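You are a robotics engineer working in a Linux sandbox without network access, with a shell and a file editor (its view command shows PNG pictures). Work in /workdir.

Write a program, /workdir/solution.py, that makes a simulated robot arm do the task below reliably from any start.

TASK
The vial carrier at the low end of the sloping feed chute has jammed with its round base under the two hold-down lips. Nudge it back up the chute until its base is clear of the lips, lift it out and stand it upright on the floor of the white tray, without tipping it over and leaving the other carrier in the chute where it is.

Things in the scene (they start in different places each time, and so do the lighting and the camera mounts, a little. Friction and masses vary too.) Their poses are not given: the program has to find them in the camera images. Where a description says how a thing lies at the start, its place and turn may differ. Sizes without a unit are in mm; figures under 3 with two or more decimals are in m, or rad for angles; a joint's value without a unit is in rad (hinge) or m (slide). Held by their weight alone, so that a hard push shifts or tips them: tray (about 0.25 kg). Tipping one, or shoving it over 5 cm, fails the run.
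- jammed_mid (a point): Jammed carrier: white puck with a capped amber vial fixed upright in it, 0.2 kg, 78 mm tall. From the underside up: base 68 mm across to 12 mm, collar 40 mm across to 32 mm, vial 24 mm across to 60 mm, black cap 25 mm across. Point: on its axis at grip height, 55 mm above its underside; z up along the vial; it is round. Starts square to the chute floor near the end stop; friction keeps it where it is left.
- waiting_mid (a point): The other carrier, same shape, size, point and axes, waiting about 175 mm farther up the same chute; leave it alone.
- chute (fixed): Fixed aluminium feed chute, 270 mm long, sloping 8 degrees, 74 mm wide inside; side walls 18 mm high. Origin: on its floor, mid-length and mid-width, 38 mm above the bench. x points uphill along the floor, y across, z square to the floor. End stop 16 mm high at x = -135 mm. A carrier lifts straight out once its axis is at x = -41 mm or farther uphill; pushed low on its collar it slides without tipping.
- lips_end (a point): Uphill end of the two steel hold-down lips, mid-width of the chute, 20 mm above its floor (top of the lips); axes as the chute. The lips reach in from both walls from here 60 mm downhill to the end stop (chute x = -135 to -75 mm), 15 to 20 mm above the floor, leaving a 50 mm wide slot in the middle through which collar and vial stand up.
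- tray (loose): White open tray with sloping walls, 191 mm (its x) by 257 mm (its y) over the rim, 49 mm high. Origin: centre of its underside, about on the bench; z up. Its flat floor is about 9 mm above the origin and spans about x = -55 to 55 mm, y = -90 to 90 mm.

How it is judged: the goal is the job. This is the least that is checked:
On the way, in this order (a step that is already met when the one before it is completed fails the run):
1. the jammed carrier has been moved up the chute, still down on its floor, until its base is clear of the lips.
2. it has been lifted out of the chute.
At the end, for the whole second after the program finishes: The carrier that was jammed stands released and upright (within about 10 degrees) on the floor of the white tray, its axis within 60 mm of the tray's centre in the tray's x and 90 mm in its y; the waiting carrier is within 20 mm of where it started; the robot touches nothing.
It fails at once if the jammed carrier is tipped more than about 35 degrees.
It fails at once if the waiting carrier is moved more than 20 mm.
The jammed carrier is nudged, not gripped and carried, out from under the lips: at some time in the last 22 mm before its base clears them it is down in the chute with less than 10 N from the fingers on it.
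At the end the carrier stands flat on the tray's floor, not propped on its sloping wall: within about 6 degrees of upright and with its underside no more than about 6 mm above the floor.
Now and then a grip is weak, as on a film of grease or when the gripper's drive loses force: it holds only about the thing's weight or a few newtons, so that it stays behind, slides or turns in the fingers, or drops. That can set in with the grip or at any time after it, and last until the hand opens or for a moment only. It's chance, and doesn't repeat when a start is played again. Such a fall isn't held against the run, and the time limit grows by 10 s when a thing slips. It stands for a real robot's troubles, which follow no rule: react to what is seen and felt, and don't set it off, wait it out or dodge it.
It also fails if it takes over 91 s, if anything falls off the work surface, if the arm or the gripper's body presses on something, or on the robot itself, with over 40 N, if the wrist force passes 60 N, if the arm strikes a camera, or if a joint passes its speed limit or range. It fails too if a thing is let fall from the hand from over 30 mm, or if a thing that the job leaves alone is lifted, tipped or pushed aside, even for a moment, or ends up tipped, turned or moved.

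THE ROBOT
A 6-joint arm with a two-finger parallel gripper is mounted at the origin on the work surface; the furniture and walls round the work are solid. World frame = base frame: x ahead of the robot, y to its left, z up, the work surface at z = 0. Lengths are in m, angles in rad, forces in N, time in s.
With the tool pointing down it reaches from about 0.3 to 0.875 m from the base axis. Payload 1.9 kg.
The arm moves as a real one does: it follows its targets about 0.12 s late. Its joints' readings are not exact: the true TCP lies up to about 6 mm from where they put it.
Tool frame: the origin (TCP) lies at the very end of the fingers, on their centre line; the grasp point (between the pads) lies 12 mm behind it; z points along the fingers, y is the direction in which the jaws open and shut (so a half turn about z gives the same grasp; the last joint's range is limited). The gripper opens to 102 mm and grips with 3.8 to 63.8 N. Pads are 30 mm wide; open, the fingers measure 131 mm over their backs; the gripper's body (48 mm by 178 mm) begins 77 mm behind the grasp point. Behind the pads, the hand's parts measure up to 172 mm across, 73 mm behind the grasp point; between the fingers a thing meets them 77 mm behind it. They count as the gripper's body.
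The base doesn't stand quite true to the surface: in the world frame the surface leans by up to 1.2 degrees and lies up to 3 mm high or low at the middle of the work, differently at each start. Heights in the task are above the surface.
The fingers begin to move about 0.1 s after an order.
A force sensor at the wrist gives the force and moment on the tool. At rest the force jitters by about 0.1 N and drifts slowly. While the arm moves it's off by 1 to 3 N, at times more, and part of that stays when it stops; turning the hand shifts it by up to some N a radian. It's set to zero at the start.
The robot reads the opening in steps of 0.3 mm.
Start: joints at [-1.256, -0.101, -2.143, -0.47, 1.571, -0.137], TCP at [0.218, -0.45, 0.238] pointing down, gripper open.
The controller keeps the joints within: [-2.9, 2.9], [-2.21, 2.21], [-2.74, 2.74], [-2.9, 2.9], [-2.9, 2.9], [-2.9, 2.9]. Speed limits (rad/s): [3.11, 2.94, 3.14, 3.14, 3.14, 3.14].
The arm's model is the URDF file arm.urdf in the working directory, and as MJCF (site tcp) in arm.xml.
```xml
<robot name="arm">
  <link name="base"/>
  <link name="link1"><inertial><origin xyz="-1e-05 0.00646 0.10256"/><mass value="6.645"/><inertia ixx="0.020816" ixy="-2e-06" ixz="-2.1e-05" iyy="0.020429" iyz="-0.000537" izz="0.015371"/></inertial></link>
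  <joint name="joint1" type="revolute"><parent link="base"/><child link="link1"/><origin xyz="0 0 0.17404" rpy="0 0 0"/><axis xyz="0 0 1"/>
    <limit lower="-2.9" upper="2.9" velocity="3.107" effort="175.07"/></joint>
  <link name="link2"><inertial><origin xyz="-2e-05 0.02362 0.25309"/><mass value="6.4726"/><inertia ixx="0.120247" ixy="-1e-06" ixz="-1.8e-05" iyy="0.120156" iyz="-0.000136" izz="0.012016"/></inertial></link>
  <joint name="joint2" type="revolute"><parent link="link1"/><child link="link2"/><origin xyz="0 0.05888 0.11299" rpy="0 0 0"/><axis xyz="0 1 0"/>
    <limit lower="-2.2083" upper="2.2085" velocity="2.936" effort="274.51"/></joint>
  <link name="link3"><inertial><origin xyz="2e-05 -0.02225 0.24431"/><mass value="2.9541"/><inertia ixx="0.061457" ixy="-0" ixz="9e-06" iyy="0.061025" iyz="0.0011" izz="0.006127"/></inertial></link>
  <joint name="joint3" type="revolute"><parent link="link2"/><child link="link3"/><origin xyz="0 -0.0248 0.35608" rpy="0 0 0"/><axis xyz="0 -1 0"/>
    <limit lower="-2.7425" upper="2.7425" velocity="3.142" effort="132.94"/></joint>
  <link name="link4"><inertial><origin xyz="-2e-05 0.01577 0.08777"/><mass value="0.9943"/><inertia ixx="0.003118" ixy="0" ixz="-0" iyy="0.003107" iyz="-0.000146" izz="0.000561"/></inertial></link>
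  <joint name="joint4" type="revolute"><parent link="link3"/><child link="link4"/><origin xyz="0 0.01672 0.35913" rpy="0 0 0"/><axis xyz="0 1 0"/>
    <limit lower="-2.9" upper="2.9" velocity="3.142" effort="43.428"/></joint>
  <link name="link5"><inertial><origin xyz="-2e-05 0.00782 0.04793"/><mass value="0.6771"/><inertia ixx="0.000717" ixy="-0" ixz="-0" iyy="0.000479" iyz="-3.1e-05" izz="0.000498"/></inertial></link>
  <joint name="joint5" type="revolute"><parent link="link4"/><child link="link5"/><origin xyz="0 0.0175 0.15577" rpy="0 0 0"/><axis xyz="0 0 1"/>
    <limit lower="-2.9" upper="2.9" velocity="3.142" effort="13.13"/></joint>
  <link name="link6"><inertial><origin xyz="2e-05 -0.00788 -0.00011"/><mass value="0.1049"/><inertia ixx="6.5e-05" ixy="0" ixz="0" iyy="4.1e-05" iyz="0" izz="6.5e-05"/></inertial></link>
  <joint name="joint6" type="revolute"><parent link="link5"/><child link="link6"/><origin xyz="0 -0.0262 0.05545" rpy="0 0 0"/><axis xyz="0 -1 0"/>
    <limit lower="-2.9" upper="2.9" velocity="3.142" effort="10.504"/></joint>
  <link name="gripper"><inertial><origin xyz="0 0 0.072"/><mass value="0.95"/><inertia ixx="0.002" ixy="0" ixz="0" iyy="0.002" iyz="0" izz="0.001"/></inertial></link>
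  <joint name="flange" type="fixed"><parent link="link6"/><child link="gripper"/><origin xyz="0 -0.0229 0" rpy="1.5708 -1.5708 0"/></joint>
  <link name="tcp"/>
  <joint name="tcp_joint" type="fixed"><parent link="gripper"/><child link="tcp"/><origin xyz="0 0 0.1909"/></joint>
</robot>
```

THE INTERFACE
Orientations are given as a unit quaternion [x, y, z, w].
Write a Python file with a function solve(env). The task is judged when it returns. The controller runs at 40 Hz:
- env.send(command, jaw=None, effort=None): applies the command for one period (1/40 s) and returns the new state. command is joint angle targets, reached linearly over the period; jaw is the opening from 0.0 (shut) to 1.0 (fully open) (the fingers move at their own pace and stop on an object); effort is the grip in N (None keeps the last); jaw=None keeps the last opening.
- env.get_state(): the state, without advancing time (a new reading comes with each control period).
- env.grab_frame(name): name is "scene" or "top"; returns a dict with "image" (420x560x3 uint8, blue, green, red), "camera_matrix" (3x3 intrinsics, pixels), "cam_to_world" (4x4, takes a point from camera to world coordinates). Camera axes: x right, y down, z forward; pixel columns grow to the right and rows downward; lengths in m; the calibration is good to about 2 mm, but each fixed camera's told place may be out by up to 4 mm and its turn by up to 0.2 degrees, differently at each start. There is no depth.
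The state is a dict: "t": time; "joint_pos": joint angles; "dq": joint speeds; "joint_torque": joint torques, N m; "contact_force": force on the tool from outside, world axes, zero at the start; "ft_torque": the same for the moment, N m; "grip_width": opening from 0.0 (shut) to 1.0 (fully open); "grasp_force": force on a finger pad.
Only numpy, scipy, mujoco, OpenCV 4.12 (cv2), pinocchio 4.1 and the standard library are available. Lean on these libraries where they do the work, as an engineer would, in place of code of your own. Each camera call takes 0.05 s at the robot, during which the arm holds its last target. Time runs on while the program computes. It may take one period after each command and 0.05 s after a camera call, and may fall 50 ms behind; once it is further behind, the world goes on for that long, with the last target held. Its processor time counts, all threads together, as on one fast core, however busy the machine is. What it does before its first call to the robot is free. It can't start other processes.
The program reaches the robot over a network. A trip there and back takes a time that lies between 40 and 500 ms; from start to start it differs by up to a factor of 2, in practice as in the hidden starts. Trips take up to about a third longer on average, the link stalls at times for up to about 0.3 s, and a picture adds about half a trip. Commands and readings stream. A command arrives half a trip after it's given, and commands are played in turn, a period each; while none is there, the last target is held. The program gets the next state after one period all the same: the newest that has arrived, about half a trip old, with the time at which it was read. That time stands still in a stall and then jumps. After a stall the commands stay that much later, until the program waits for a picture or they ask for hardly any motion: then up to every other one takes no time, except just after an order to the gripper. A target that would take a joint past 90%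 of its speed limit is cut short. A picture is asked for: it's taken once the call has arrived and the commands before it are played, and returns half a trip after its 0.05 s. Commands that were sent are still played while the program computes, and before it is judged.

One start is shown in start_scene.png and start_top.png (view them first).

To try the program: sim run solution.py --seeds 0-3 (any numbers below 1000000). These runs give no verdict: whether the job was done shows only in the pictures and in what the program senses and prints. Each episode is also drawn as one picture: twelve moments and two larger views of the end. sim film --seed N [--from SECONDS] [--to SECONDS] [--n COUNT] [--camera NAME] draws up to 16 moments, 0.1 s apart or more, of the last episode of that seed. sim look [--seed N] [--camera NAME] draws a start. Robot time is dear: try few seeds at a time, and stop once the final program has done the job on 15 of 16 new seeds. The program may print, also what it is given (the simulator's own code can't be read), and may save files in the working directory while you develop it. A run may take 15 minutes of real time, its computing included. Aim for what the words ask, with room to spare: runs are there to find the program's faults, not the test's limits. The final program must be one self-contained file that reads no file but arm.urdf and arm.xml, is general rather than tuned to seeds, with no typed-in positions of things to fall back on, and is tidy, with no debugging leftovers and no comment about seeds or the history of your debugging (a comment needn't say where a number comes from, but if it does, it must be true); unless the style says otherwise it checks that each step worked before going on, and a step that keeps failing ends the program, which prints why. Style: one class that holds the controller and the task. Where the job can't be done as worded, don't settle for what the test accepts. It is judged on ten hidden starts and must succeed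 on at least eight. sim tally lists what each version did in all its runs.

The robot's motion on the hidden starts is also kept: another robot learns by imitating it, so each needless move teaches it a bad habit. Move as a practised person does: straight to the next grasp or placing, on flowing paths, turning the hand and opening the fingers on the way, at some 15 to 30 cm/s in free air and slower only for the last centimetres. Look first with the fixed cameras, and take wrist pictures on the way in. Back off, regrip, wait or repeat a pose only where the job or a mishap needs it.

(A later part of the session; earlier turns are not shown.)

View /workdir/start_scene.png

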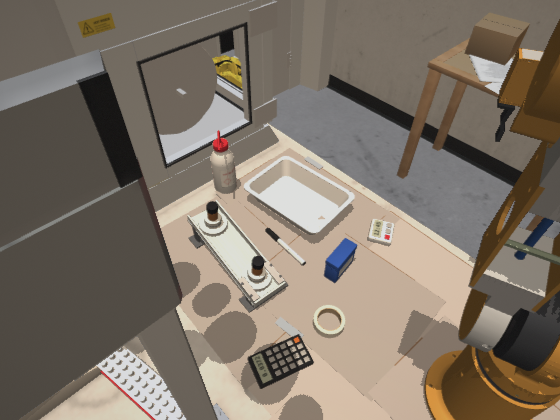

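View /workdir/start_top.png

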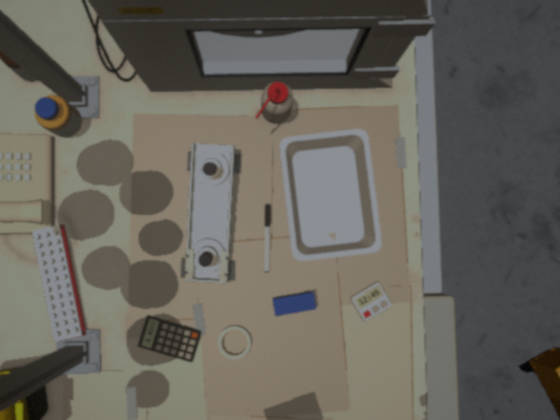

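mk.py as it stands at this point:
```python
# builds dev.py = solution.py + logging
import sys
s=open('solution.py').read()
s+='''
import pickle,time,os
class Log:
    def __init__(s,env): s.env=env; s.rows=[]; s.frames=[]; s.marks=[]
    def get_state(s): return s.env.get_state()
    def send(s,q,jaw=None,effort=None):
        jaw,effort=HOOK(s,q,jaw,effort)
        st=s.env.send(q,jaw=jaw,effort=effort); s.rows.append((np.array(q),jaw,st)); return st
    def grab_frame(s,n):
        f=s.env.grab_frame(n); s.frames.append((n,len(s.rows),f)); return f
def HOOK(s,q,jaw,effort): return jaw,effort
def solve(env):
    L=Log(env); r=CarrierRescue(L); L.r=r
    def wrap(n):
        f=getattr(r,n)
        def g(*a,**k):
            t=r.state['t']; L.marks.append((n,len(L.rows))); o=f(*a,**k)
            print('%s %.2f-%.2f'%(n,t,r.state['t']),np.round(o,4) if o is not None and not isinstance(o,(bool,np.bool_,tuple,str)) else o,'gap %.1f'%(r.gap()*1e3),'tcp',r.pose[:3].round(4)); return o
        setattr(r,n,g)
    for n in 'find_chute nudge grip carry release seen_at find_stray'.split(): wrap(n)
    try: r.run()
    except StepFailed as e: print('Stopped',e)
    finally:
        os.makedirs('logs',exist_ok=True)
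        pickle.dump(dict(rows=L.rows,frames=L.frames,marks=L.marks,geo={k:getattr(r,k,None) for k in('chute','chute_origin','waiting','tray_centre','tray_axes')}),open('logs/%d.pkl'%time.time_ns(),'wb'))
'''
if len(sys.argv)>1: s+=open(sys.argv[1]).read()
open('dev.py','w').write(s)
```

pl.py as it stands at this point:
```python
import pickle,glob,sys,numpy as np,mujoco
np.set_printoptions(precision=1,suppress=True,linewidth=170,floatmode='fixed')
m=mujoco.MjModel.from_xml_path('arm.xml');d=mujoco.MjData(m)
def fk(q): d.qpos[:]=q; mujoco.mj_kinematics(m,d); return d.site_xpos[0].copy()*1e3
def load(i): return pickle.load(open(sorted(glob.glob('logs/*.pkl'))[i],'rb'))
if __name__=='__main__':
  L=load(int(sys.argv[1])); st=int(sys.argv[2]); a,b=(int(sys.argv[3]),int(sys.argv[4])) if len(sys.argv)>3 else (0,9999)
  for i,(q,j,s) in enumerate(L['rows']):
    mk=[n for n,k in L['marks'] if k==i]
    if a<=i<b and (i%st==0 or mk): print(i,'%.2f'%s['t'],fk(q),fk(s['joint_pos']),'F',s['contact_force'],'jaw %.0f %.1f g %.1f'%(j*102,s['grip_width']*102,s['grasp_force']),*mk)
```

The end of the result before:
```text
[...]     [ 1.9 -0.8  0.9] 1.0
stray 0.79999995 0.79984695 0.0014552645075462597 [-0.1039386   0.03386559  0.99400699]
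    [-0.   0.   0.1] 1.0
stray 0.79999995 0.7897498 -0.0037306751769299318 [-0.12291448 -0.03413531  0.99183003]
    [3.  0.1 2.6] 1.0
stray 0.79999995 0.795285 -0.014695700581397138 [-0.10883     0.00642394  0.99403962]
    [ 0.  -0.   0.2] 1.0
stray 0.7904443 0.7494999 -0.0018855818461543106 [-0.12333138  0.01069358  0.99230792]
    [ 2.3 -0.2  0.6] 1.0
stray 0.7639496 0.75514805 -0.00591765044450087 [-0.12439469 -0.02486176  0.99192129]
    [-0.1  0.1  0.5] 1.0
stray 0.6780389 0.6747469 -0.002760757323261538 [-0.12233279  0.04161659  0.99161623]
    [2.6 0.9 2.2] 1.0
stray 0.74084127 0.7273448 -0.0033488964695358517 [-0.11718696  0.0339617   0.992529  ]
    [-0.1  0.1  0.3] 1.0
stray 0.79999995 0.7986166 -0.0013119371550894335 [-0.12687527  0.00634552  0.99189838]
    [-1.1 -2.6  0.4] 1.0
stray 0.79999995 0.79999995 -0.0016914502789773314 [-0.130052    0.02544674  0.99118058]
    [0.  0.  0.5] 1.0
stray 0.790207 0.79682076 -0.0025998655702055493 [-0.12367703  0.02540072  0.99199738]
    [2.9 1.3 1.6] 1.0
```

```bash
cd /workdir; sed -i "/print('stray'/d" solution.py
cat > hookC.py <<'E'
def HOOK(s,q,jaw,effort):
    names=[n for n,k in s.marks]
    return jaw,(4.0 if names.count('carry')==1 and names[-1]=='carry' and len(s.rows)>s.marks[-1][1]+8 else effort)
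_carry=CarrierRescue.carry
def carry(self,mid,axis):
    self.n=getattr(self,'n',0)+1
    if self.n!=2: return _carry(self,mid,axis)
    out=self.tray_axes[:,0]*np.sign(self.to_tray(mid)[0]); p=self.tray_centre+out*.131-[.07,0]
    P=self.hand_pose(np.r_[p,.046],UP,0.,np.r_[self.tray_axes[:,1],0])
    self.glide([(self.moved(self.pose,.07*axis),MEDIUM),(self.moved(P,.09*UP),FAST),(P,SLOW),(self.moved(P,np.r_[-out*.018,0]),.03)])
    self.command(self.moved(self.pose,opening=.056)); self.wait_for(lambda:self.gap()>.05,1)
    return SLIPPED
CarrierRescue.carry=carry
E
python3 mk.py hookC.py; sim run dev.py --seeds 18-18
```

```text
seed 18: ran (26.67 s, 0.36 s of it while the program computed)
  peaks (forces smoothed over 0.04 s; joint_speed as a share of its limit): {'wrist_N': 32.94, 'joint_speed': 0.33}
  printed:
    find_chute 0.00-0.00 [0.5137 0.3059 0.0782] gap 102.1 tcp [ 0.2182 -0.4493  0.2377]
    nudge 0.00-5.78 [0.5812 0.2862 0.0881] gap 67.9 tcp [0.5986 0.2811 0.0593]
    grip 5.78-6.91 True gap 24.0 tcp [0.5828 0.2857 0.0762]
    The carrier is held too weakly.
    carry 6.91-8.16 is held too weakly gap 24.0 tcp [0.5828 0.2857 0.0762]
    grip 8.16-9.40 True gap 23.7 tcp [0.5828 0.2857 0.0762]
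    carry 9.40-13.57 slipped out of the fingers gap 50.3 tcp [ 0.4828 -0.0404  0.046 ]
    release 13.57-14.63 None gap 56.1 tcp [ 0.4828 -0.0404  0.1781]
    seen_at 14.63-14.63 False gap 56.1 tcp [ 0.4828 -0.0404  0.1781]
    find_stray 16.84-16.84 (array([ 0.49673858, -0.05447083,  0.05602235]), array([-0.05132812, -0.21956774,  0.97424608])) gap 56.1 tcp [ 0.2572 -0.3238  0.2377]
    grip 16.84-20.83 True gap 24.6 tcp [ 0.4966 -0.0551  0.0589]
    carry 20.83-23.96 is down in the tray gap 24.6 tcp [ 0.5415 -0.1547  0.0599]
    release 23.96-25.09 None gap 56.1 tcp [ 0.5415 -0.1547  0.154 ]
    seen_at 25.09-25.09 True gap 56.1 tcp [ 0.5415 -0.1547  0.154 ]
    The carrier stands in the tray.
seed 18 drawn, picture: /workdir/pics/film_35_18.png
1 run
```

View /workdir/pics/film_35_18.png

```bash
cd /workdir; cat solution.py; awk 'length>100' solution.py; python3 - <<'E'
from pl import *
L=load(-1); F=np.array([np.linalg.norm(r[2]['contact_force']) for r in L['rows']]); print(L['marks']); print([(i,round(f)) for i,f in enumerate(F) if f>11])
E
```

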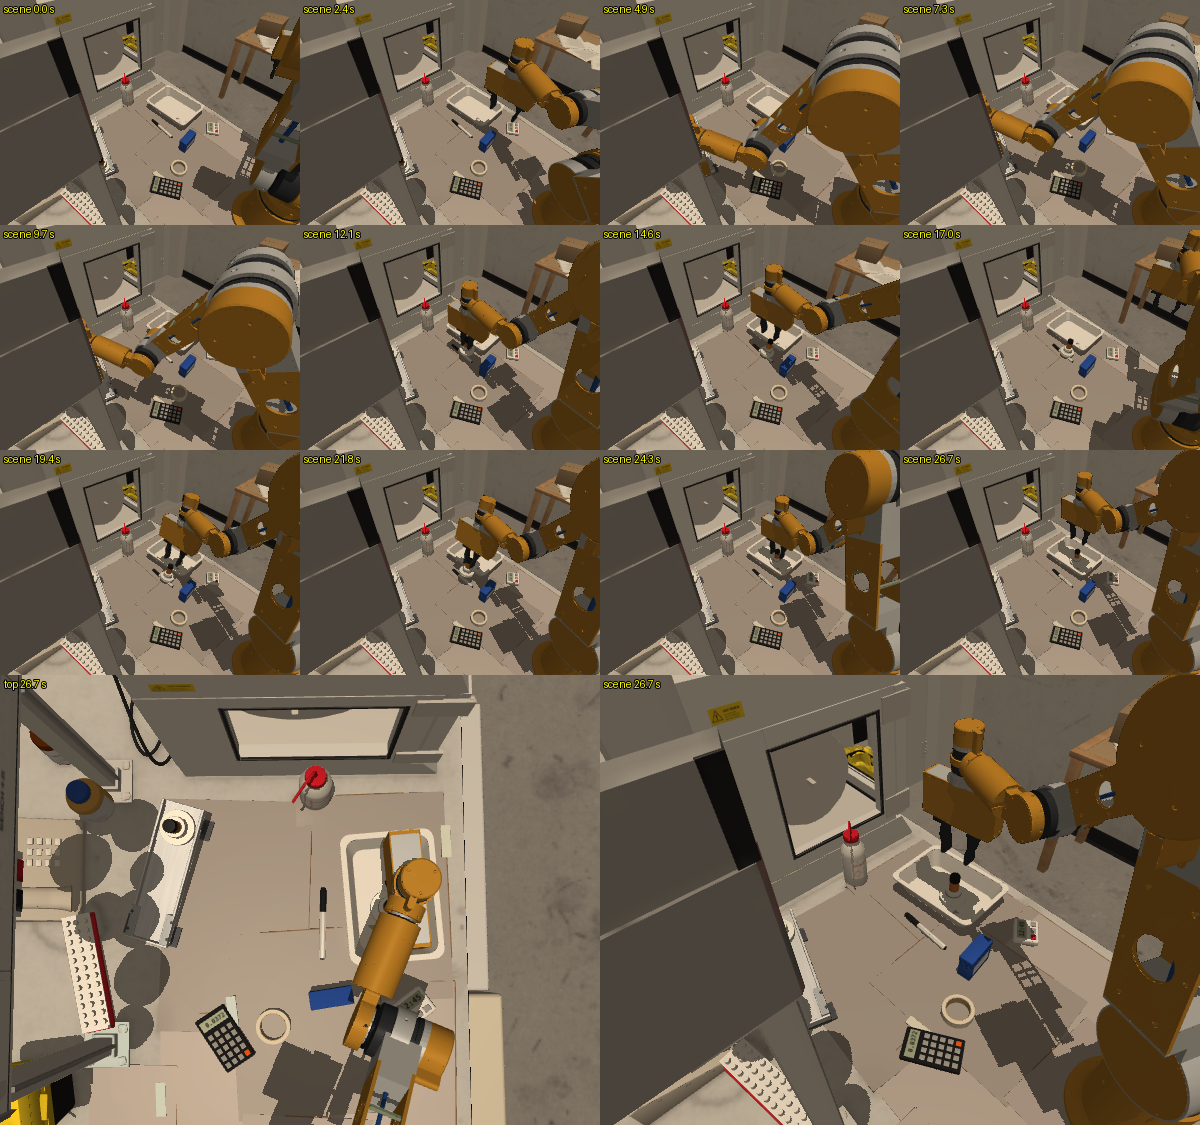

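```text
"""Free the jammed vial carrier from the feed chute and stand it in the tray.

The open hand comes down astride the carrier with its jaws along the chute. The
downhill finger pushes the collar up the chute, then the hand closes on the vial,
lifts the carrier out and lowers it until the tray's floor is felt.
"""
from itertools import permutations

import cv2
import mujoco
import numpy as np
from scipy.ndimage import convolve1d, map_coordinates
from scipy.optimize import least_squares, minimize
from scipy.spatial.transform import Rotation

DT = 1 / 40
UP = np.array([0.0, 0.0, 1.0])

# Carrier. Heights are above its underside; "mid" is the grip point on its axis.
MID_HEIGHT = 0.055
CAP_HEIGHT = 0.070
BASE_RADIUS = 0.034
COLLAR_RADIUS = 0.020
VIAL_RINGS = ((-0.023, 0.012), (0.005, 0.0125), (0.023, 0.0125))  # (above mid, radius)
VIAL_CONTRAST = 0.45  # least step in log brightness across the silhouette of a vial

# Chute. Stations are distances along its x axis.
SLOPE = np.radians(8)
CHUTE_HEIGHT = 0.038
CHUTE_ENDS = ((0.135, 0.0), (-0.139, 0.016))  # (station, height) of the outermost edges
LIP_SCREWS = np.array([[x, y, 0.021] for x in (-0.0875, -0.121) for y in (-0.039, 0.039)])
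JAM_STATIONS = np.arange(-0.106, -0.066, 0.001)  # where a carrier under the lips can be
CLEAR_STATION = -0.041
PICK_STATION = -0.024
CARRIER_SPACING = 0.175

# Tray. The rim is the bright band as the top camera shows it.
RIM_HEIGHT = 0.049
RIM_HALF = np.array([0.089, 0.1245])
RIM_WIDTH = 0.011
FLOOR_HEIGHT = 0.009
FLOOR_HALF = np.array([0.055, 0.090])

# Hand.
FULL_OPENING = 0.102
PAD_DEPTH = 0.012
STRADDLE_OPENING = 0.068
GRIP_FORCE = 10.0  # light enough for the vial to slide rather than be pressed down hard
CONTACT_FORCE = 12.0
PUSH_HEIGHT = 0.024  # fingertips over the chute floor: above the lips, on the collar
LIFT = 0.068
CARRY_HEIGHT = 0.090  # underside of the carrier over the bench
FAST, MEDIUM, SLOW, CREEP = 0.28, 0.15, 0.08, 0.018
TURN_RATE = 1.2
JAW_RATE = 0.12
ATTEMPTS = 5

# How a carry can end.
LANDED = "is down in the tray"
SLIPPED = "slipped out of the fingers"
WEAK = "is held too weakly"
CAUGHT = "caught on something"


class StepFailed(Exception):
    """A step of the job could not be completed."""


def unit(v):
    return v / np.linalg.norm(v, axis=-1, keepdims=True)


def turn_2d(angle):
    c, s = np.cos(angle), np.sin(angle)
    return np.array([[c, -s], [s, c]])


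class CarrierRescue:
    """Perception, arm control and the task.

    A hand pose is [x, y, z, lean x, lean y, heading, opening]: the TCP, the level part of
    the unit vector up the fingers, the direction of the jaws and the gap between them.
    """

    def __init__(self, env):
        self.env = env
        self.model = mujoco.MjModel.from_xml_path("arm.xml")
        self.data = mujoco.MjData(self.model)
        self.state = env.get_state()
        self.joints = np.array(self.state["joint_pos"])
        self.pose = self.measured_pose()
        self.home = self.pose.copy()
        self.grip_height = MID_HEIGHT

    # ------------------------------------------------------------------ cameras

    def look(self, name):
        """A frame with grey and blue images added; in blue, both cap and vial are dark."""
        frame = dict(self.env.grab_frame(name))
        frame["blue"] = frame["image"][..., 0].astype(np.float32)
        frame["log_blue"] = np.log(frame["blue"] + 15)
        frame["log_grey"] = np.log(frame["image"].mean(2, dtype=np.float32) + 15)
        return frame

    @staticmethod
    def project(frame, points):
        mount = frame["cam_to_world"]
        seen = (points - mount[:3, 3]) @ mount[:3, :3] @ frame["camera_matrix"].T
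        return seen[..., :2] / seen[..., 2:]

    @staticmethod
    def at_height(frame, pixel, z):
        mount = frame["cam_to_world"]
        ray = mount[:3, :3] @ np.linalg.solve(frame["camera_matrix"], [*pixel, 1.0])
        return mount[:3, 3] + ray * (z - mount[2, 3]) / ray[2]

    @staticmethod
    def sample(image, pixels):
        return map_coordinates(image, [pixels[..., 1], pixels[..., 0]], order=1, mode="nearest")

    @staticmethod
    def pixels_per_metre(frame, point):
        mount = frame["cam_to_world"]
        return frame["camera_matrix"][0, 0] / ((point - mount[:3, 3]) @ mount[:3, 2])

    def dark_spots(self, top):
        """Pixels of cap-sized dark spots that are lighter all round, the clearest first."""
        scale = self.pixels_per_metre(top, top["cam_to_world"][:3, 3] * [1, 1, 0.06])
        image = cv2.GaussianBlur(top["log_blue"], (0, 0), 0.8)
        outer, inner = round(0.025 * scale), round(0.006 * scale)
        ring = cv2.circle(np.zeros((2 * outer + 1,) * 2, np.uint8), (outer, outer), outer, 1)
        core = cv2.getStructuringElement(cv2.MORPH_ELLIPSE, (2 * inner + 1,) * 2)
        depth = cv2.erode(image, ring) - cv2.dilate(image, core)
        rows, cols = np.nonzero((depth == cv2.dilate(depth, np.ones((15, 15)))) & (depth > 0.12))
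        order = np.argsort(-depth[rows, cols])[:6]
        return np.column_stack([cols, rows])[order].astype(float)

    def vial_pixels(self, frame, mid, axis):
        """Pixels of points on rings round the vial and its cap."""
        u = unit(np.cross(axis, [1.0, 0.0, 0.0]))
        angles = np.linspace(0, 2 * np.pi, 24, endpoint=False)[:, None]
        circle = np.cos(angles) * u + np.sin(angles) * np.cross(axis, u)
        return self.project(frame, np.vstack([mid + h * axis + r * circle for h, r in VIAL_RINGS]))

    def vial_outline(self, frame, mid, axis):
        """Evenly spaced pixels on the silhouette of vial and cap, and their outward normals."""
        hull = cv2.convexHull(self.vial_pixels(frame, mid, axis).astype(np.float32))[:, 0]
        hull = np.vstack([hull, hull[:1]]).astype(float)
        arc = np.r_[0, np.cumsum(np.linalg.norm(np.diff(hull, axis=0), axis=1))]
        stops = np.linspace(0, arc[-1], 36, endpoint=False)
        points = np.column_stack([np.interp(stops, arc, c) for c in hull.T])
        along = unit(np.roll(points, -1, 0) - np.roll(points, 1, 0))
        return points, np.column_stack([along[:, 1], -along[:, 0]])

    def match_vial(self, frame, mid, axis, reach):
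        """The best contrast of the silhouette within `reach` pixels, and the shift giving it."""
        points, normals = self.vial_outline(frame, mid, axis)
        shifts = np.mgrid[-reach:reach + 1, -reach:reach + 1].reshape(2, -1).T
        outside, inside = (self.sample(frame["log_blue"], shifts[:, None] + points + side * normals)
                           for side in (1.7, -1.7))
        contrast = np.minimum(outside - inside, 0.8).mean(1)
        return contrast.max(), shifts[contrast.argmax()].astype(float)

    def vial_edges(self, frame, mid, axis, shift):
        """Outline normals, and how far along each of them the image's edge lies."""
        points, normals = self.vial_outline(frame, mid, axis)
        steps = np.arange(-2.5, 2.6, 0.25)
        lines = points[:, None] + shift + steps[:, None] * normals[:, None]
        rise = np.maximum(np.diff(self.sample(frame["blue"], lines)), 0) ** 2 + 1e-6
        found = rise @ (steps[:-1] + 0.125) / rise.sum(1)
        return normals, np.sum((points + shift) * normals, 1) + found

    def fit_vial(self, frames, mid, axis, lean_doubt, height_doubt):
        """Refine a guess at a carrier's mid point and axis from its silhouettes.

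        Each camera may be off by a few millimetres, which shows as a shift of its image.
        """
        def unpack(x):
            return x[:3], unit(np.r_[x[3:5], 1.0]), x[5:].reshape(-1, 2)

        def residuals(x, edges):
            point, direction, shifts = unpack(x)
            parts = [(x[3:5] - guess[3:5]) / lean_doubt, [(x[2] - guess[2]) / height_doubt]]
            for frame, shift, (normals, reach) in zip(frames, shifts, edges):
                pixels = self.vial_pixels(frame, point, direction) + shift
                error = ((pixels @ normals.T).max(0) - reach) / 0.5
                parts += [error / (1 + error ** 2) ** 0.25,
                          shift / (0.0035 * self.pixels_per_metre(frame, mid))]
            return np.concatenate(parts)

        shifts = [self.match_vial(frame, mid, axis, 6)[1] for frame in frames]
        x = guess = np.r_[mid, axis[:2] / axis[2], np.ravel(shifts)]
        for _ in range(2):
            point, direction, shifts = unpack(x)
            edges = [self.vial_edges(f, point, direction, s) for f, s in zip(frames, shifts)]
            x = least_squares(residuals, x, args=(edges,), method="lm", x_scale="jac", ftol=1e-3).x
        return unpack(x)[:2]

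    @staticmethod
    def chute_axes(low, high):
        """Rows: the chute's x, y and z axes, given two points along it."""
        level = unit((high - low) * [1, 1, 0])
        uphill = level * np.cos(SLOPE) + UP * np.sin(SLOPE)
        return np.array([uphill, np.cross(UP, level), UP * np.cos(SLOPE) - level * np.sin(SLOPE)])

    def match_chute(self, top, low, axes):
        """How well the chute's ends and the lips' screws fit round a carrier, and its station."""
        def brightness(points):
            return self.sample(top["log_grey"], self.project(top, low + points @ axes))

        x, y, z = np.eye(3)
        origins = -JAM_STATIONS[:, None, None] * x - MID_HEIGHT * z
        score = 0
        for end, height in CHUTE_ENDS:
            edge = origins + end * x + height * z + np.linspace(-0.034, 0.034, 18)[:, None] * y
            step = 0.002 * np.sign(end) * x
            score += 0.5 * np.tanh((brightness(edge - step) - brightness(edge + step)) / 0.3).mean(1)
        screws = origins + LIP_SCREWS + np.linspace(-0.003, 0.003, 5)[:, None, None, None] * y
        beside = np.minimum(brightness(screws - 0.006 * x), brightness(screws + 0.006 * x))
        score += np.tanh((beside - brightness(screws)) / 0.15).mean(2).max(0)
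        return score.max(), JAM_STATIONS[score.argmax()]

    def find_chute(self, top, scene):
        """Find both carriers and the chute's frame; return the jammed carrier's mid point."""
        def fitted(pixels, station, views):
            heights = CHUTE_HEIGHT + MID_HEIGHT * np.cos(SLOPE) + np.sin(SLOPE) * (
                station + np.array([0, CARRIER_SPACING]))
            pair = [self.at_height(top, pixel, z) for pixel, z in zip(pixels, heights)]
            normal = self.chute_axes(*pair)[2]
            return [self.fit_vial(views, mid, normal, 0.01, 0.0025)[0] for mid in pair]

        guesses = []
        for pixels in permutations(self.dark_spots(top), 2):
            span = np.subtract(*(self.at_height(top, p, CHUTE_HEIGHT + MID_HEIGHT) for p in pixels))
            if abs(np.linalg.norm(span) - CARRIER_SPACING) < 0.03:
                pair = fitted(pixels, JAM_STATIONS.mean(), [top])
                axes = self.chute_axes(*pair)
                fit, station = self.match_chute(top, pair[0], axes)
                above, aside = ([self.match_vial(frame, mid, axes[2], 5)[0] for mid in pair]
                                for frame in (top, scene))
                if min(above) > VIAL_CONTRAST:
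                    guesses.append((fit + 0.5 * sum(aside), aside[0], pixels, station, axes))
        if not guesses:
            raise StepFailed("the two carriers are not to be seen")
        _, aside, pixels, station, self.chute = max(guesses, key=lambda guess: guess[0])
        # The scene camera helps only if nothing hides the jammed carrier from it.
        low, self.waiting = fitted(pixels, station, [top, scene] if aside > 0.6 else [top])
        self.chute_origin = low - np.array([station, 0, MID_HEIGHT]) @ self.chute
        return low

    def find_tray(self, top):
        """Find the tray's centre and axes by the outer and inner edges of its rim."""
        cell = 0.004
        corner = np.array([0.15, -0.55])
        ground = corner + cell * np.moveaxis(np.mgrid[:200, :275], 0, -1)
        pixels = self.project(top, np.dstack([ground, np.full(ground.shape[:2], RIM_HEIGHT)]))
        plan = self.sample(top["log_grey"], pixels)
        slope = np.dstack(np.gradient(plan))
        slope /= np.linalg.norm(slope, axis=2, keepdims=True) + 0.03

        points, normals = [], []
        for across, side in ((0, 1), (0, -1), (1, 1), (1, -1)):
            out, along = side * np.eye(2)[across], np.eye(2)[1 - across]
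            for run in np.linspace(-1, 1, 16) * (RIM_HALF[1 - across] - 0.025):
                for inset, brighter in ((0, -out), (RIM_WIDTH, out)):
                    points.append(out * (RIM_HALF[across] - inset) + run * along)
                    normals.append(brighter)
        points, normals = np.array(points), np.array(normals)

        def coarse(angle, margin=40):
            total = np.zeros(plan.shape, np.float32)
            cells = np.round(points @ turn_2d(angle).T / cell).astype(int) + margin
            padded = np.pad(slope, ((margin, margin), (margin, margin), (0, 0)))
            facing = {}
            for (i, j), normal in zip(cells, map(tuple, normals)):
                if normal not in facing:
                    facing[normal] = (padded @ (turn_2d(angle) @ normal)).astype(np.float32)
                total += facing[normal][i:i + plan.shape[0], j:j + plan.shape[1]]
            return total.max(), *np.unravel_index(total.argmax(), total.shape), np.degrees(angle)

        def mismatch(x):
            turn = turn_2d(np.radians(x[2]))
            cells = (x[:2] + points @ turn.T / cell)[:, ::-1]
            seen = np.column_stack([self.sample(slope[..., k], cells) for k in (0, 1)])
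            return -np.mean(np.sum(seen * (normals @ turn.T), 1))

        start = np.array(max(map(coarse, np.radians(np.arange(0, 180, 4))))[1:])
        fit = minimize(mismatch, start, method="Nelder-Mead", options={
            "initial_simplex": start + np.eye(4, 3), "xatol": 0.1, "fatol": 0.01})
        if -fit.fun < 0.25:
            raise StepFailed("the tray is not to be seen")
        self.tray_centre = corner + cell * fit.x[:2]
        self.tray_axes = turn_2d(np.radians(fit.x[2]))

    def seen_at(self, mid, axis):
        """Whether the scene camera shows a carrier standing about there."""
        scene = self.look("scene")
        contrast, shift = self.match_vial(scene, mid, axis, 6)
        glass = self.project(scene, mid[None] - 0.02 * axis) + shift
        blue, red = (self.sample(scene["image"][..., k].astype(float), glass)[0] for k in (0, 2))
        return contrast > VIAL_CONTRAST and red > 1.25 * blue

    def find_stray(self, top, scene, last_mid, last_axis):
        """Find the carrier's mid point and axis after a mishap, wherever it stands."""
        leans = [UP] + [unit(np.r_[turn_2d(a)[0] * 0.35, 1]) for a in np.arange(6) * np.pi / 3]
        spots = [pixel for pixel in self.dark_spots(top)
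                 if np.linalg.norm(pixel - self.project(top, self.waiting)) > 12]
        guesses = [(self.at_height(top, pixel, MID_HEIGHT + z), axis)
                   for pixel in spots for z in (0.005, 0.025, 0.045) for axis in leans]
< truncated lines 310-323 >
....85 * expected or raised < -0.018 or axis[2] < np.cos(np.radians(30)):
            raise StepFailed("the carrier is not seen standing anywhere; it may have fallen over")
        if axis @ normal < np.cos(np.radians(6)) or raised > 0.016:
            return mid, axis
        resting = self.at_height(top, self.project(top, mid), height + MID_HEIGHT)
        return self.fit_vial(views, resting, normal, 0.01, 0.0025)[0], normal

    def ground(self, foot):
        """Normal and height of the surface under `foot`: chute floor, tray floor or bench."""
        if self.in_chute(foot):
            return self.chute[2], CHUTE_HEIGHT + self.to_chute(foot)[0] * np.sin(SLOPE)
        return UP, FLOOR_HEIGHT if np.all(np.abs(self.to_tray(foot)) < RIM_HALF) else 0.0

    def to_chute(self, point):
        return self.chute @ (point - self.chute_origin)

    def to_tray(self, point):
        return (point[:2] - self.tray_centre) @ self.tray_axes

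    def in_chute(self, point):
        return bool(np.all(np.abs(self.to_chute(point)[:2]) < [0.135, 0.015]))

    def under_rim(self, mid):
        """How far a carrier beside the tray must move to rise past the rim, and which way."""
        local = self.to_tray(mid)
        outside = np.abs(local) - RIM_HALF
        side = outside.argmax()
        beside = outside[side] > 0 and not self.in_chute(mid)
        return (BASE_RADIUS + 0.003 - outside[side] if beside else 0.0,
                np.r_[self.tray_axes[:, side] * np.sign(local[side]), 0.0])

    # ---------------------------------------------------------------------- arm

    def forward(self, joints):
        self.data.qpos[:] = joints
        mujoco.mj_kinematics(self.model, self.data)
        site = self.data.site("tcp")
        return site.xpos.copy(), site.xmat.reshape(3, 3).copy()

    def measured_pose(self):
        position, axes = self.forward(self.state["joint_pos"])
        return np.r_[position, -axes[:2, 2], np.arctan2(axes[1, 1], axes[0, 1]), self.gap()]

    def joints_for(self, pose):
        """Inverse kinematics, starting from the last command."""
        z = -np.r_[pose[3:5], np.sqrt(1 - pose[3:5] @ pose[3:5])]
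        x = unit(np.cross([np.cos(pose[5]), np.sin(pose[5]), 0], z))
        wanted = np.column_stack([x, np.cross(z, x), z])
        joints, jacobian = self.joints.copy(), np.zeros((6, 6))
        for _ in range(8):
            position, axes = self.forward(joints)
            error = np.r_[pose[:3] - position, Rotation.from_matrix(wanted @ axes.T).as_rotvec()]
            if np.abs(error).max() < 2e-5 and np.all(np.abs(joints) < self.model.jnt_range[:, 1]):
                return joints
            mujoco.mj_comPos(self.model, self.data)
            mujoco.mj_jacSite(self.model, self.data, jacobian[:3], jacobian[3:], 0)
            joints += np.linalg.solve(jacobian, error)
        raise StepFailed("a hand pose is out of reach")

    def command(self, pose):
        self.joints, self.pose = self.joints_for(pose), pose.copy()
        self.state = self.env.send(self.joints, jaw=float(np.clip(pose[6] / FULL_OPENING, 0, 1)),
                                   effort=GRIP_FORCE)

    def gap(self):
        return self.state["grip_width"] * FULL_OPENING

    def force(self):
        return np.asarray(self.state["contact_force"])

    def hand_pose(self, tcp, axis, opening, along=None):
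        """A pose with the fingers pointing down `axis` and the jaws, if given, `along`."""
        heading = self.pose[5]
        if along is not None:
            heading += (np.arctan2(along[1], along[0]) - heading + np.pi / 2) % np.pi - np.pi / 2
        return np.r_[tcp, axis[:2], heading, opening]

    @staticmethod
    def moved(pose, shift=0.0, opening=None):
        return np.r_[pose[:3] + shift, pose[3:6], pose[6] if opening is None else opening]

    def glide(self, legs, stop=None, blend=0.35):
        """Flow through (pose, speed) legs, with corners rounded over `blend` seconds.

        Returns False if `stop` broke the move off.
        """
        times, poses = [0.0], [self.pose]
        for pose, speed in legs:
            step = pose - poses[-1]
            times.append(times[-1] + max(np.linalg.norm(step[:3]) / speed,
                                         np.linalg.norm(step[3:6]) / TURN_RATE,
                                         abs(step[6]) / JAW_RATE, DT))
            poses.append(pose)
        clock = np.arange(-blend / 2 + DT, times[-1] + blend / 2 + DT, DT)
        path = np.column_stack([np.interp(clock, times, column) for column in np.transpose(poses)])
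        window = np.hanning(2 * round(blend / 2 / DT) + 1)
        for pose in convolve1d(path, window / window.sum(), axis=0, mode="nearest"):
            self.command(pose)
            if stop is not None and stop():
                return False
        return True

    def wait_for(self, condition, timeout):
        """Hold the pose until `condition` is met; the timeout runs on the robot's clock."""
        deadline = self.state["t"] + timeout
        while not condition():
            if self.state["t"] > deadline:
                return False
            self.command(self.pose)
        return True

    def settle(self):
        """Let the arm catch up with its commands."""
        self.wait_for(lambda: np.linalg.norm((self.measured_pose() - self.pose)[:3]) < 0.002, 0.8)

    def give_way(self, shift=0.0, most=np.inf):
        """Take back the commands that ran on past a contact, by no more than `most`."""
        back = self.measured_pose()[:3] + shift - self.pose[:3]
        back *= min(1.0, most / (np.linalg.norm(back) + 1e-9))
        steps = int(np.linalg.norm(back) / (MEDIUM * DT)) + 1
        for _ in range(steps):
            self.command(self.moved(self.pose, back / steps))

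    def pressed(self):
        """A test for a firm contact: a change in the wrist force from what it is now."""
        rest = self.force().copy()
        return lambda: np.linalg.norm(self.force() - rest) > CONTACT_FORCE

    # --------------------------------------------------------------------- task

    def way_down(self, target, axis, depth, wary):
        """Legs that go over `target` and come down `depth` onto it, the last `wary` slowly."""
        return [(self.moved(target, depth * axis), FAST),
                (self.moved(target, wary * axis), MEDIUM), (target, 0.035)]

    def nudge(self, mid):
        """Push the carrier clear of the lips with the downhill finger; return its new place."""
        uphill, _, normal = self.chute
        astride = self.hand_pose(mid + (PUSH_HEIGHT - MID_HEIGHT) * normal, normal,
                                 STRADDLE_OPENING, uphill)
        slack = STRADDLE_OPENING / 2 - COLLAR_RADIUS
        travel = PICK_STATION - self.to_chute(mid)[0]
        pressed = self.pressed()
        touched, free_run = False, 0.0

        def blocked():
            nonlocal touched, free_run
            touched = touched or self.state["grasp_force"] > 0.1
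            if not touched:
                free_run = (self.measured_pose() - astride)[:3] @ uphill
            return pressed()

        stroke, legs = slack + travel, self.way_down(astride, normal, 0.085, 0.012)
        for _ in range(3):
            if not self.glide(legs + [(self.moved(astride, stroke * uphill), SLOW)], blocked):
                # Fingertips that have met the end stop or a lip go on a little higher.
                self.give_way(0.005 * normal)
                self.settle()
                height = (self.pose - astride)[:3] @ normal
                if height < 0.012:
                    astride, legs = self.moved(astride, height * normal), []
                continue
            if not touched:
                raise StepFailed("the finger did not meet the carrier")
            # The carrier has gone as far as the finger has since it first felt it.
            short = travel - (stroke - free_run)
            if PICK_STATION - short > CLEAR_STATION + 0.006:
                return mid + (stroke - slack) * uphill
            stroke, legs = stroke + short, []
        raise StepFailed("the carrier cannot be pushed clear of the lips")

    def holding(self):
        return 0.018 < self.gap() < 0.031

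    def grip(self, mid, axis, astride):
        """Close on the vial, from astride it or from afar. Returns whether it is held."""
        along = self.chute[0]
        overhang, outward = self.under_rim(mid)
        if overhang > 0:
            along, self.grip_height = np.cross(UP, outward), CAP_HEIGHT
        tcp = mid + (self.grip_height - MID_HEIGHT - PAD_DEPTH) * axis
        around = self.hand_pose(tcp, axis, 0.054, along)
        legs = [(around, SLOW)] if astride else self.way_down(around, axis, 0.1, 0.035)
        pressed = self.pressed()
        if not self.glide(legs + [(self.moved(around, opening=0.020), SLOW)],
                          lambda: pressed() and not self.holding(), 0.2 if astride else 0.35):
            print("The fingers were stopped on their way to the vial.")
            self.give_way(0.005 * axis)
            self.grip_height = CAP_HEIGHT
            return False
        self.command(self.moved(self.pose, opening=0.0))
        self.wait_for(lambda: self.gap() < 0.015 or (
            self.holding() and self.state["grasp_force"] > 0.8 * GRIP_FORCE), 1.0)
        if not self.holding():
            print("The fingers did not close on the vial.")
        return self.holding()

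    def carry(self, mid, axis):
        """Take the held carrier to the tray and down onto its floor; return how that ended.

        A carrier that catches, or whose grip fades as it lifts off, is put back where it stood.
        """
        lengthwise = self.tray_axes[:, 1] * np.sign(self.tray_axes[:, 1] @ self.tray_centre)
        spot = self.tray_centre - 0.02 * lengthwise  # a little on the robot's side of the centre
        start = self.pose.copy()
        down = self.hand_pose(np.r_[spot, FLOOR_HEIGHT + self.grip_height - PAD_DEPTH], UP, 0.0)
        overhang, outward = self.under_rim(mid)
        shift = max(overhang, 0.0) * outward
        lift = max(LIFT, CARRY_HEIGHT + MID_HEIGHT - mid[2])
        legs = [(self.moved(start, shift + 0.02 * axis), SLOW),
                (self.moved(start, shift + lift * axis), MEDIUM),
                (self.moved(down, (CARRY_HEIGHT - FLOOR_HEIGHT) * UP), FAST),
                (self.moved(down, 0.011 * UP), MEDIUM),
                (self.moved(down, -0.026 * UP), CREEP)]
        forces, risen, outcome = [], 0.0, None

        def ended():
            nonlocal risen, outcome
            tcp = self.measured_pose()[:3]
            risen = max(risen, (tcp - start[:3]) @ axis)
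            forces.append(self.force()[2])
            over_tray = risen > 0.03 and np.linalg.norm(tcp[:2] - spot) < 0.01
            to_go = tcp[2] - down[2] if over_tray else np.inf
            if not self.holding():
                outcome = SLIPPED
            elif risen < 0.015 and self.state["grasp_force"] < 0.7 * GRIP_FORCE:
                outcome = WEAK
            elif risen < 0.03 and forces[-1] < -CONTACT_FORCE:
                outcome = CAUGHT
            # While the hand creeps the sensor is quiet enough to feel the weight being taken.
            elif (to_go < 0.008 and forces[-1] - np.median(forces[-12:]) > 2.2
                  or to_go < 0.018 and forces[-1] - np.median(forces) > 6.0):
                outcome = LANDED
            return outcome is not None

        if self.glide(legs, ended) and not self.wait_for(ended, 0.8):
            raise StepFailed("the tray's floor was not felt")
        if outcome == LANDED:
            self.give_way(most=0.004)
        else:
            print(f"The carrier {outcome}.")
            if outcome != SLIPPED:
                self.glide([(start, SLOW)], blend=0.2)
        return outcome

    def release(self, mid):
        """Open the fingers and draw them up clear of a carrier at `mid`."""
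        self.command(self.moved(self.pose, opening=0.056))
        if not self.wait_for(lambda: self.gap() > 0.032, 1.5):
            raise StepFailed("the fingers do not open")
        self.glide([(self.moved(self.pose, max(mid[2] + 0.09 - self.pose[2], 0) * UP), 0.2)])

    def look_again(self, mid, axis):
        """Draw the arm out of the cameras' way and find the tray and the carrier anew."""
        here = self.pose.copy()
        aside = np.r_[0.36 * unit(self.home[:2]) + [0.1, 0], self.home[2], 0, 0, here[5:]]
        self.glide([(self.moved(here, max(0.2 - here[2], 0) * UP), MEDIUM), (aside, FAST)])
        self.settle()
        top, scene = self.look("top"), self.look("scene")
        self.find_tray(top)
        return self.find_stray(top, scene, mid, axis)

    def stands_in_tray(self, mid, axis):
        return axis[2] > 0.999 and np.all(np.abs(self.to_tray(mid)) < FLOOR_HALF - 0.025)

    def run(self):
        top, scene = self.look("top"), self.look("scene")
        mid, axis = self.find_chute(top, scene), self.chute[2]
        self.find_tray(top)
        outcome = None
        for _ in range(ATTEMPTS):
            jammed = self.in_chute(mid) and self.to_chute(mid)[0] < CLEAR_STATION + 0.006
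            if jammed:
                mid = self.nudge(mid)
            held = self.grip(mid, axis, astride=jammed or outcome == WEAK)
            outcome = self.carry(mid, axis) if held else None
            if outcome == WEAK:
                continue
            if outcome == LANDED:
                mid, axis = np.r_[self.pose[:2], FLOOR_HEIGHT + MID_HEIGHT], UP
            self.release(mid)
            if not self.seen_at(mid, axis):
                mid, axis = self.look_again(mid, axis)
            if self.stands_in_tray(mid, axis):
                print("The carrier stands in the tray.")
                return
        raise StepFailed(f"the carrier is not in the tray after {ATTEMPTS} attempts")


def solve(env):
    try:
        CarrierRescue(env).run()
    except StepFailed as reason:
        print(f"Stopped: {reason}.")
            score += 0.5 * np.tanh((brightness(edge - step) - brightness(edge + step)) / 0.3).mean(1)
[('find_chute', 0), ('nudge', 0), ('grip', 207), ('carry', 252), ('grip', 302), ('carry', 352), ('release', 519), ('seen_at', 561), ('find_stray', 638), ('grip', 638), ('carry', 774), ('release', 899), ('seen_at', 944)]
[(481, 18), (482, 21), (483, 21), (484, 25), (485, 37), (486, 32), (487, 33), (488, 31), (489, 29), (490, 26), (491, 22), (492, 21), (493, 22), (494, 22), (495, 25), (496, 26), (497, 26), (498, 25), (499, 21), (500, 16), (503, 15), (504, 18), (505, 18), (506, 19), (507, 19), (508, 20), (509, 18), (510, 18), (511, 18), (512, 18), (513, 16), (514, 19), (515, 20), (516, 23), (517, 23), (518, 23), (519, 22), (520, 22), (521, 23), (522, 23), (523, 23), (524, 23), (525, 23), (526, 23), (527, 23), (528, 23), (529, 23), (530, 23), (531, 23), (532, 23), (533, 23), (534, 20), (535, 16), (901, 13), (902, 17), (903, 18), (904, 18), (905, 12)]
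```

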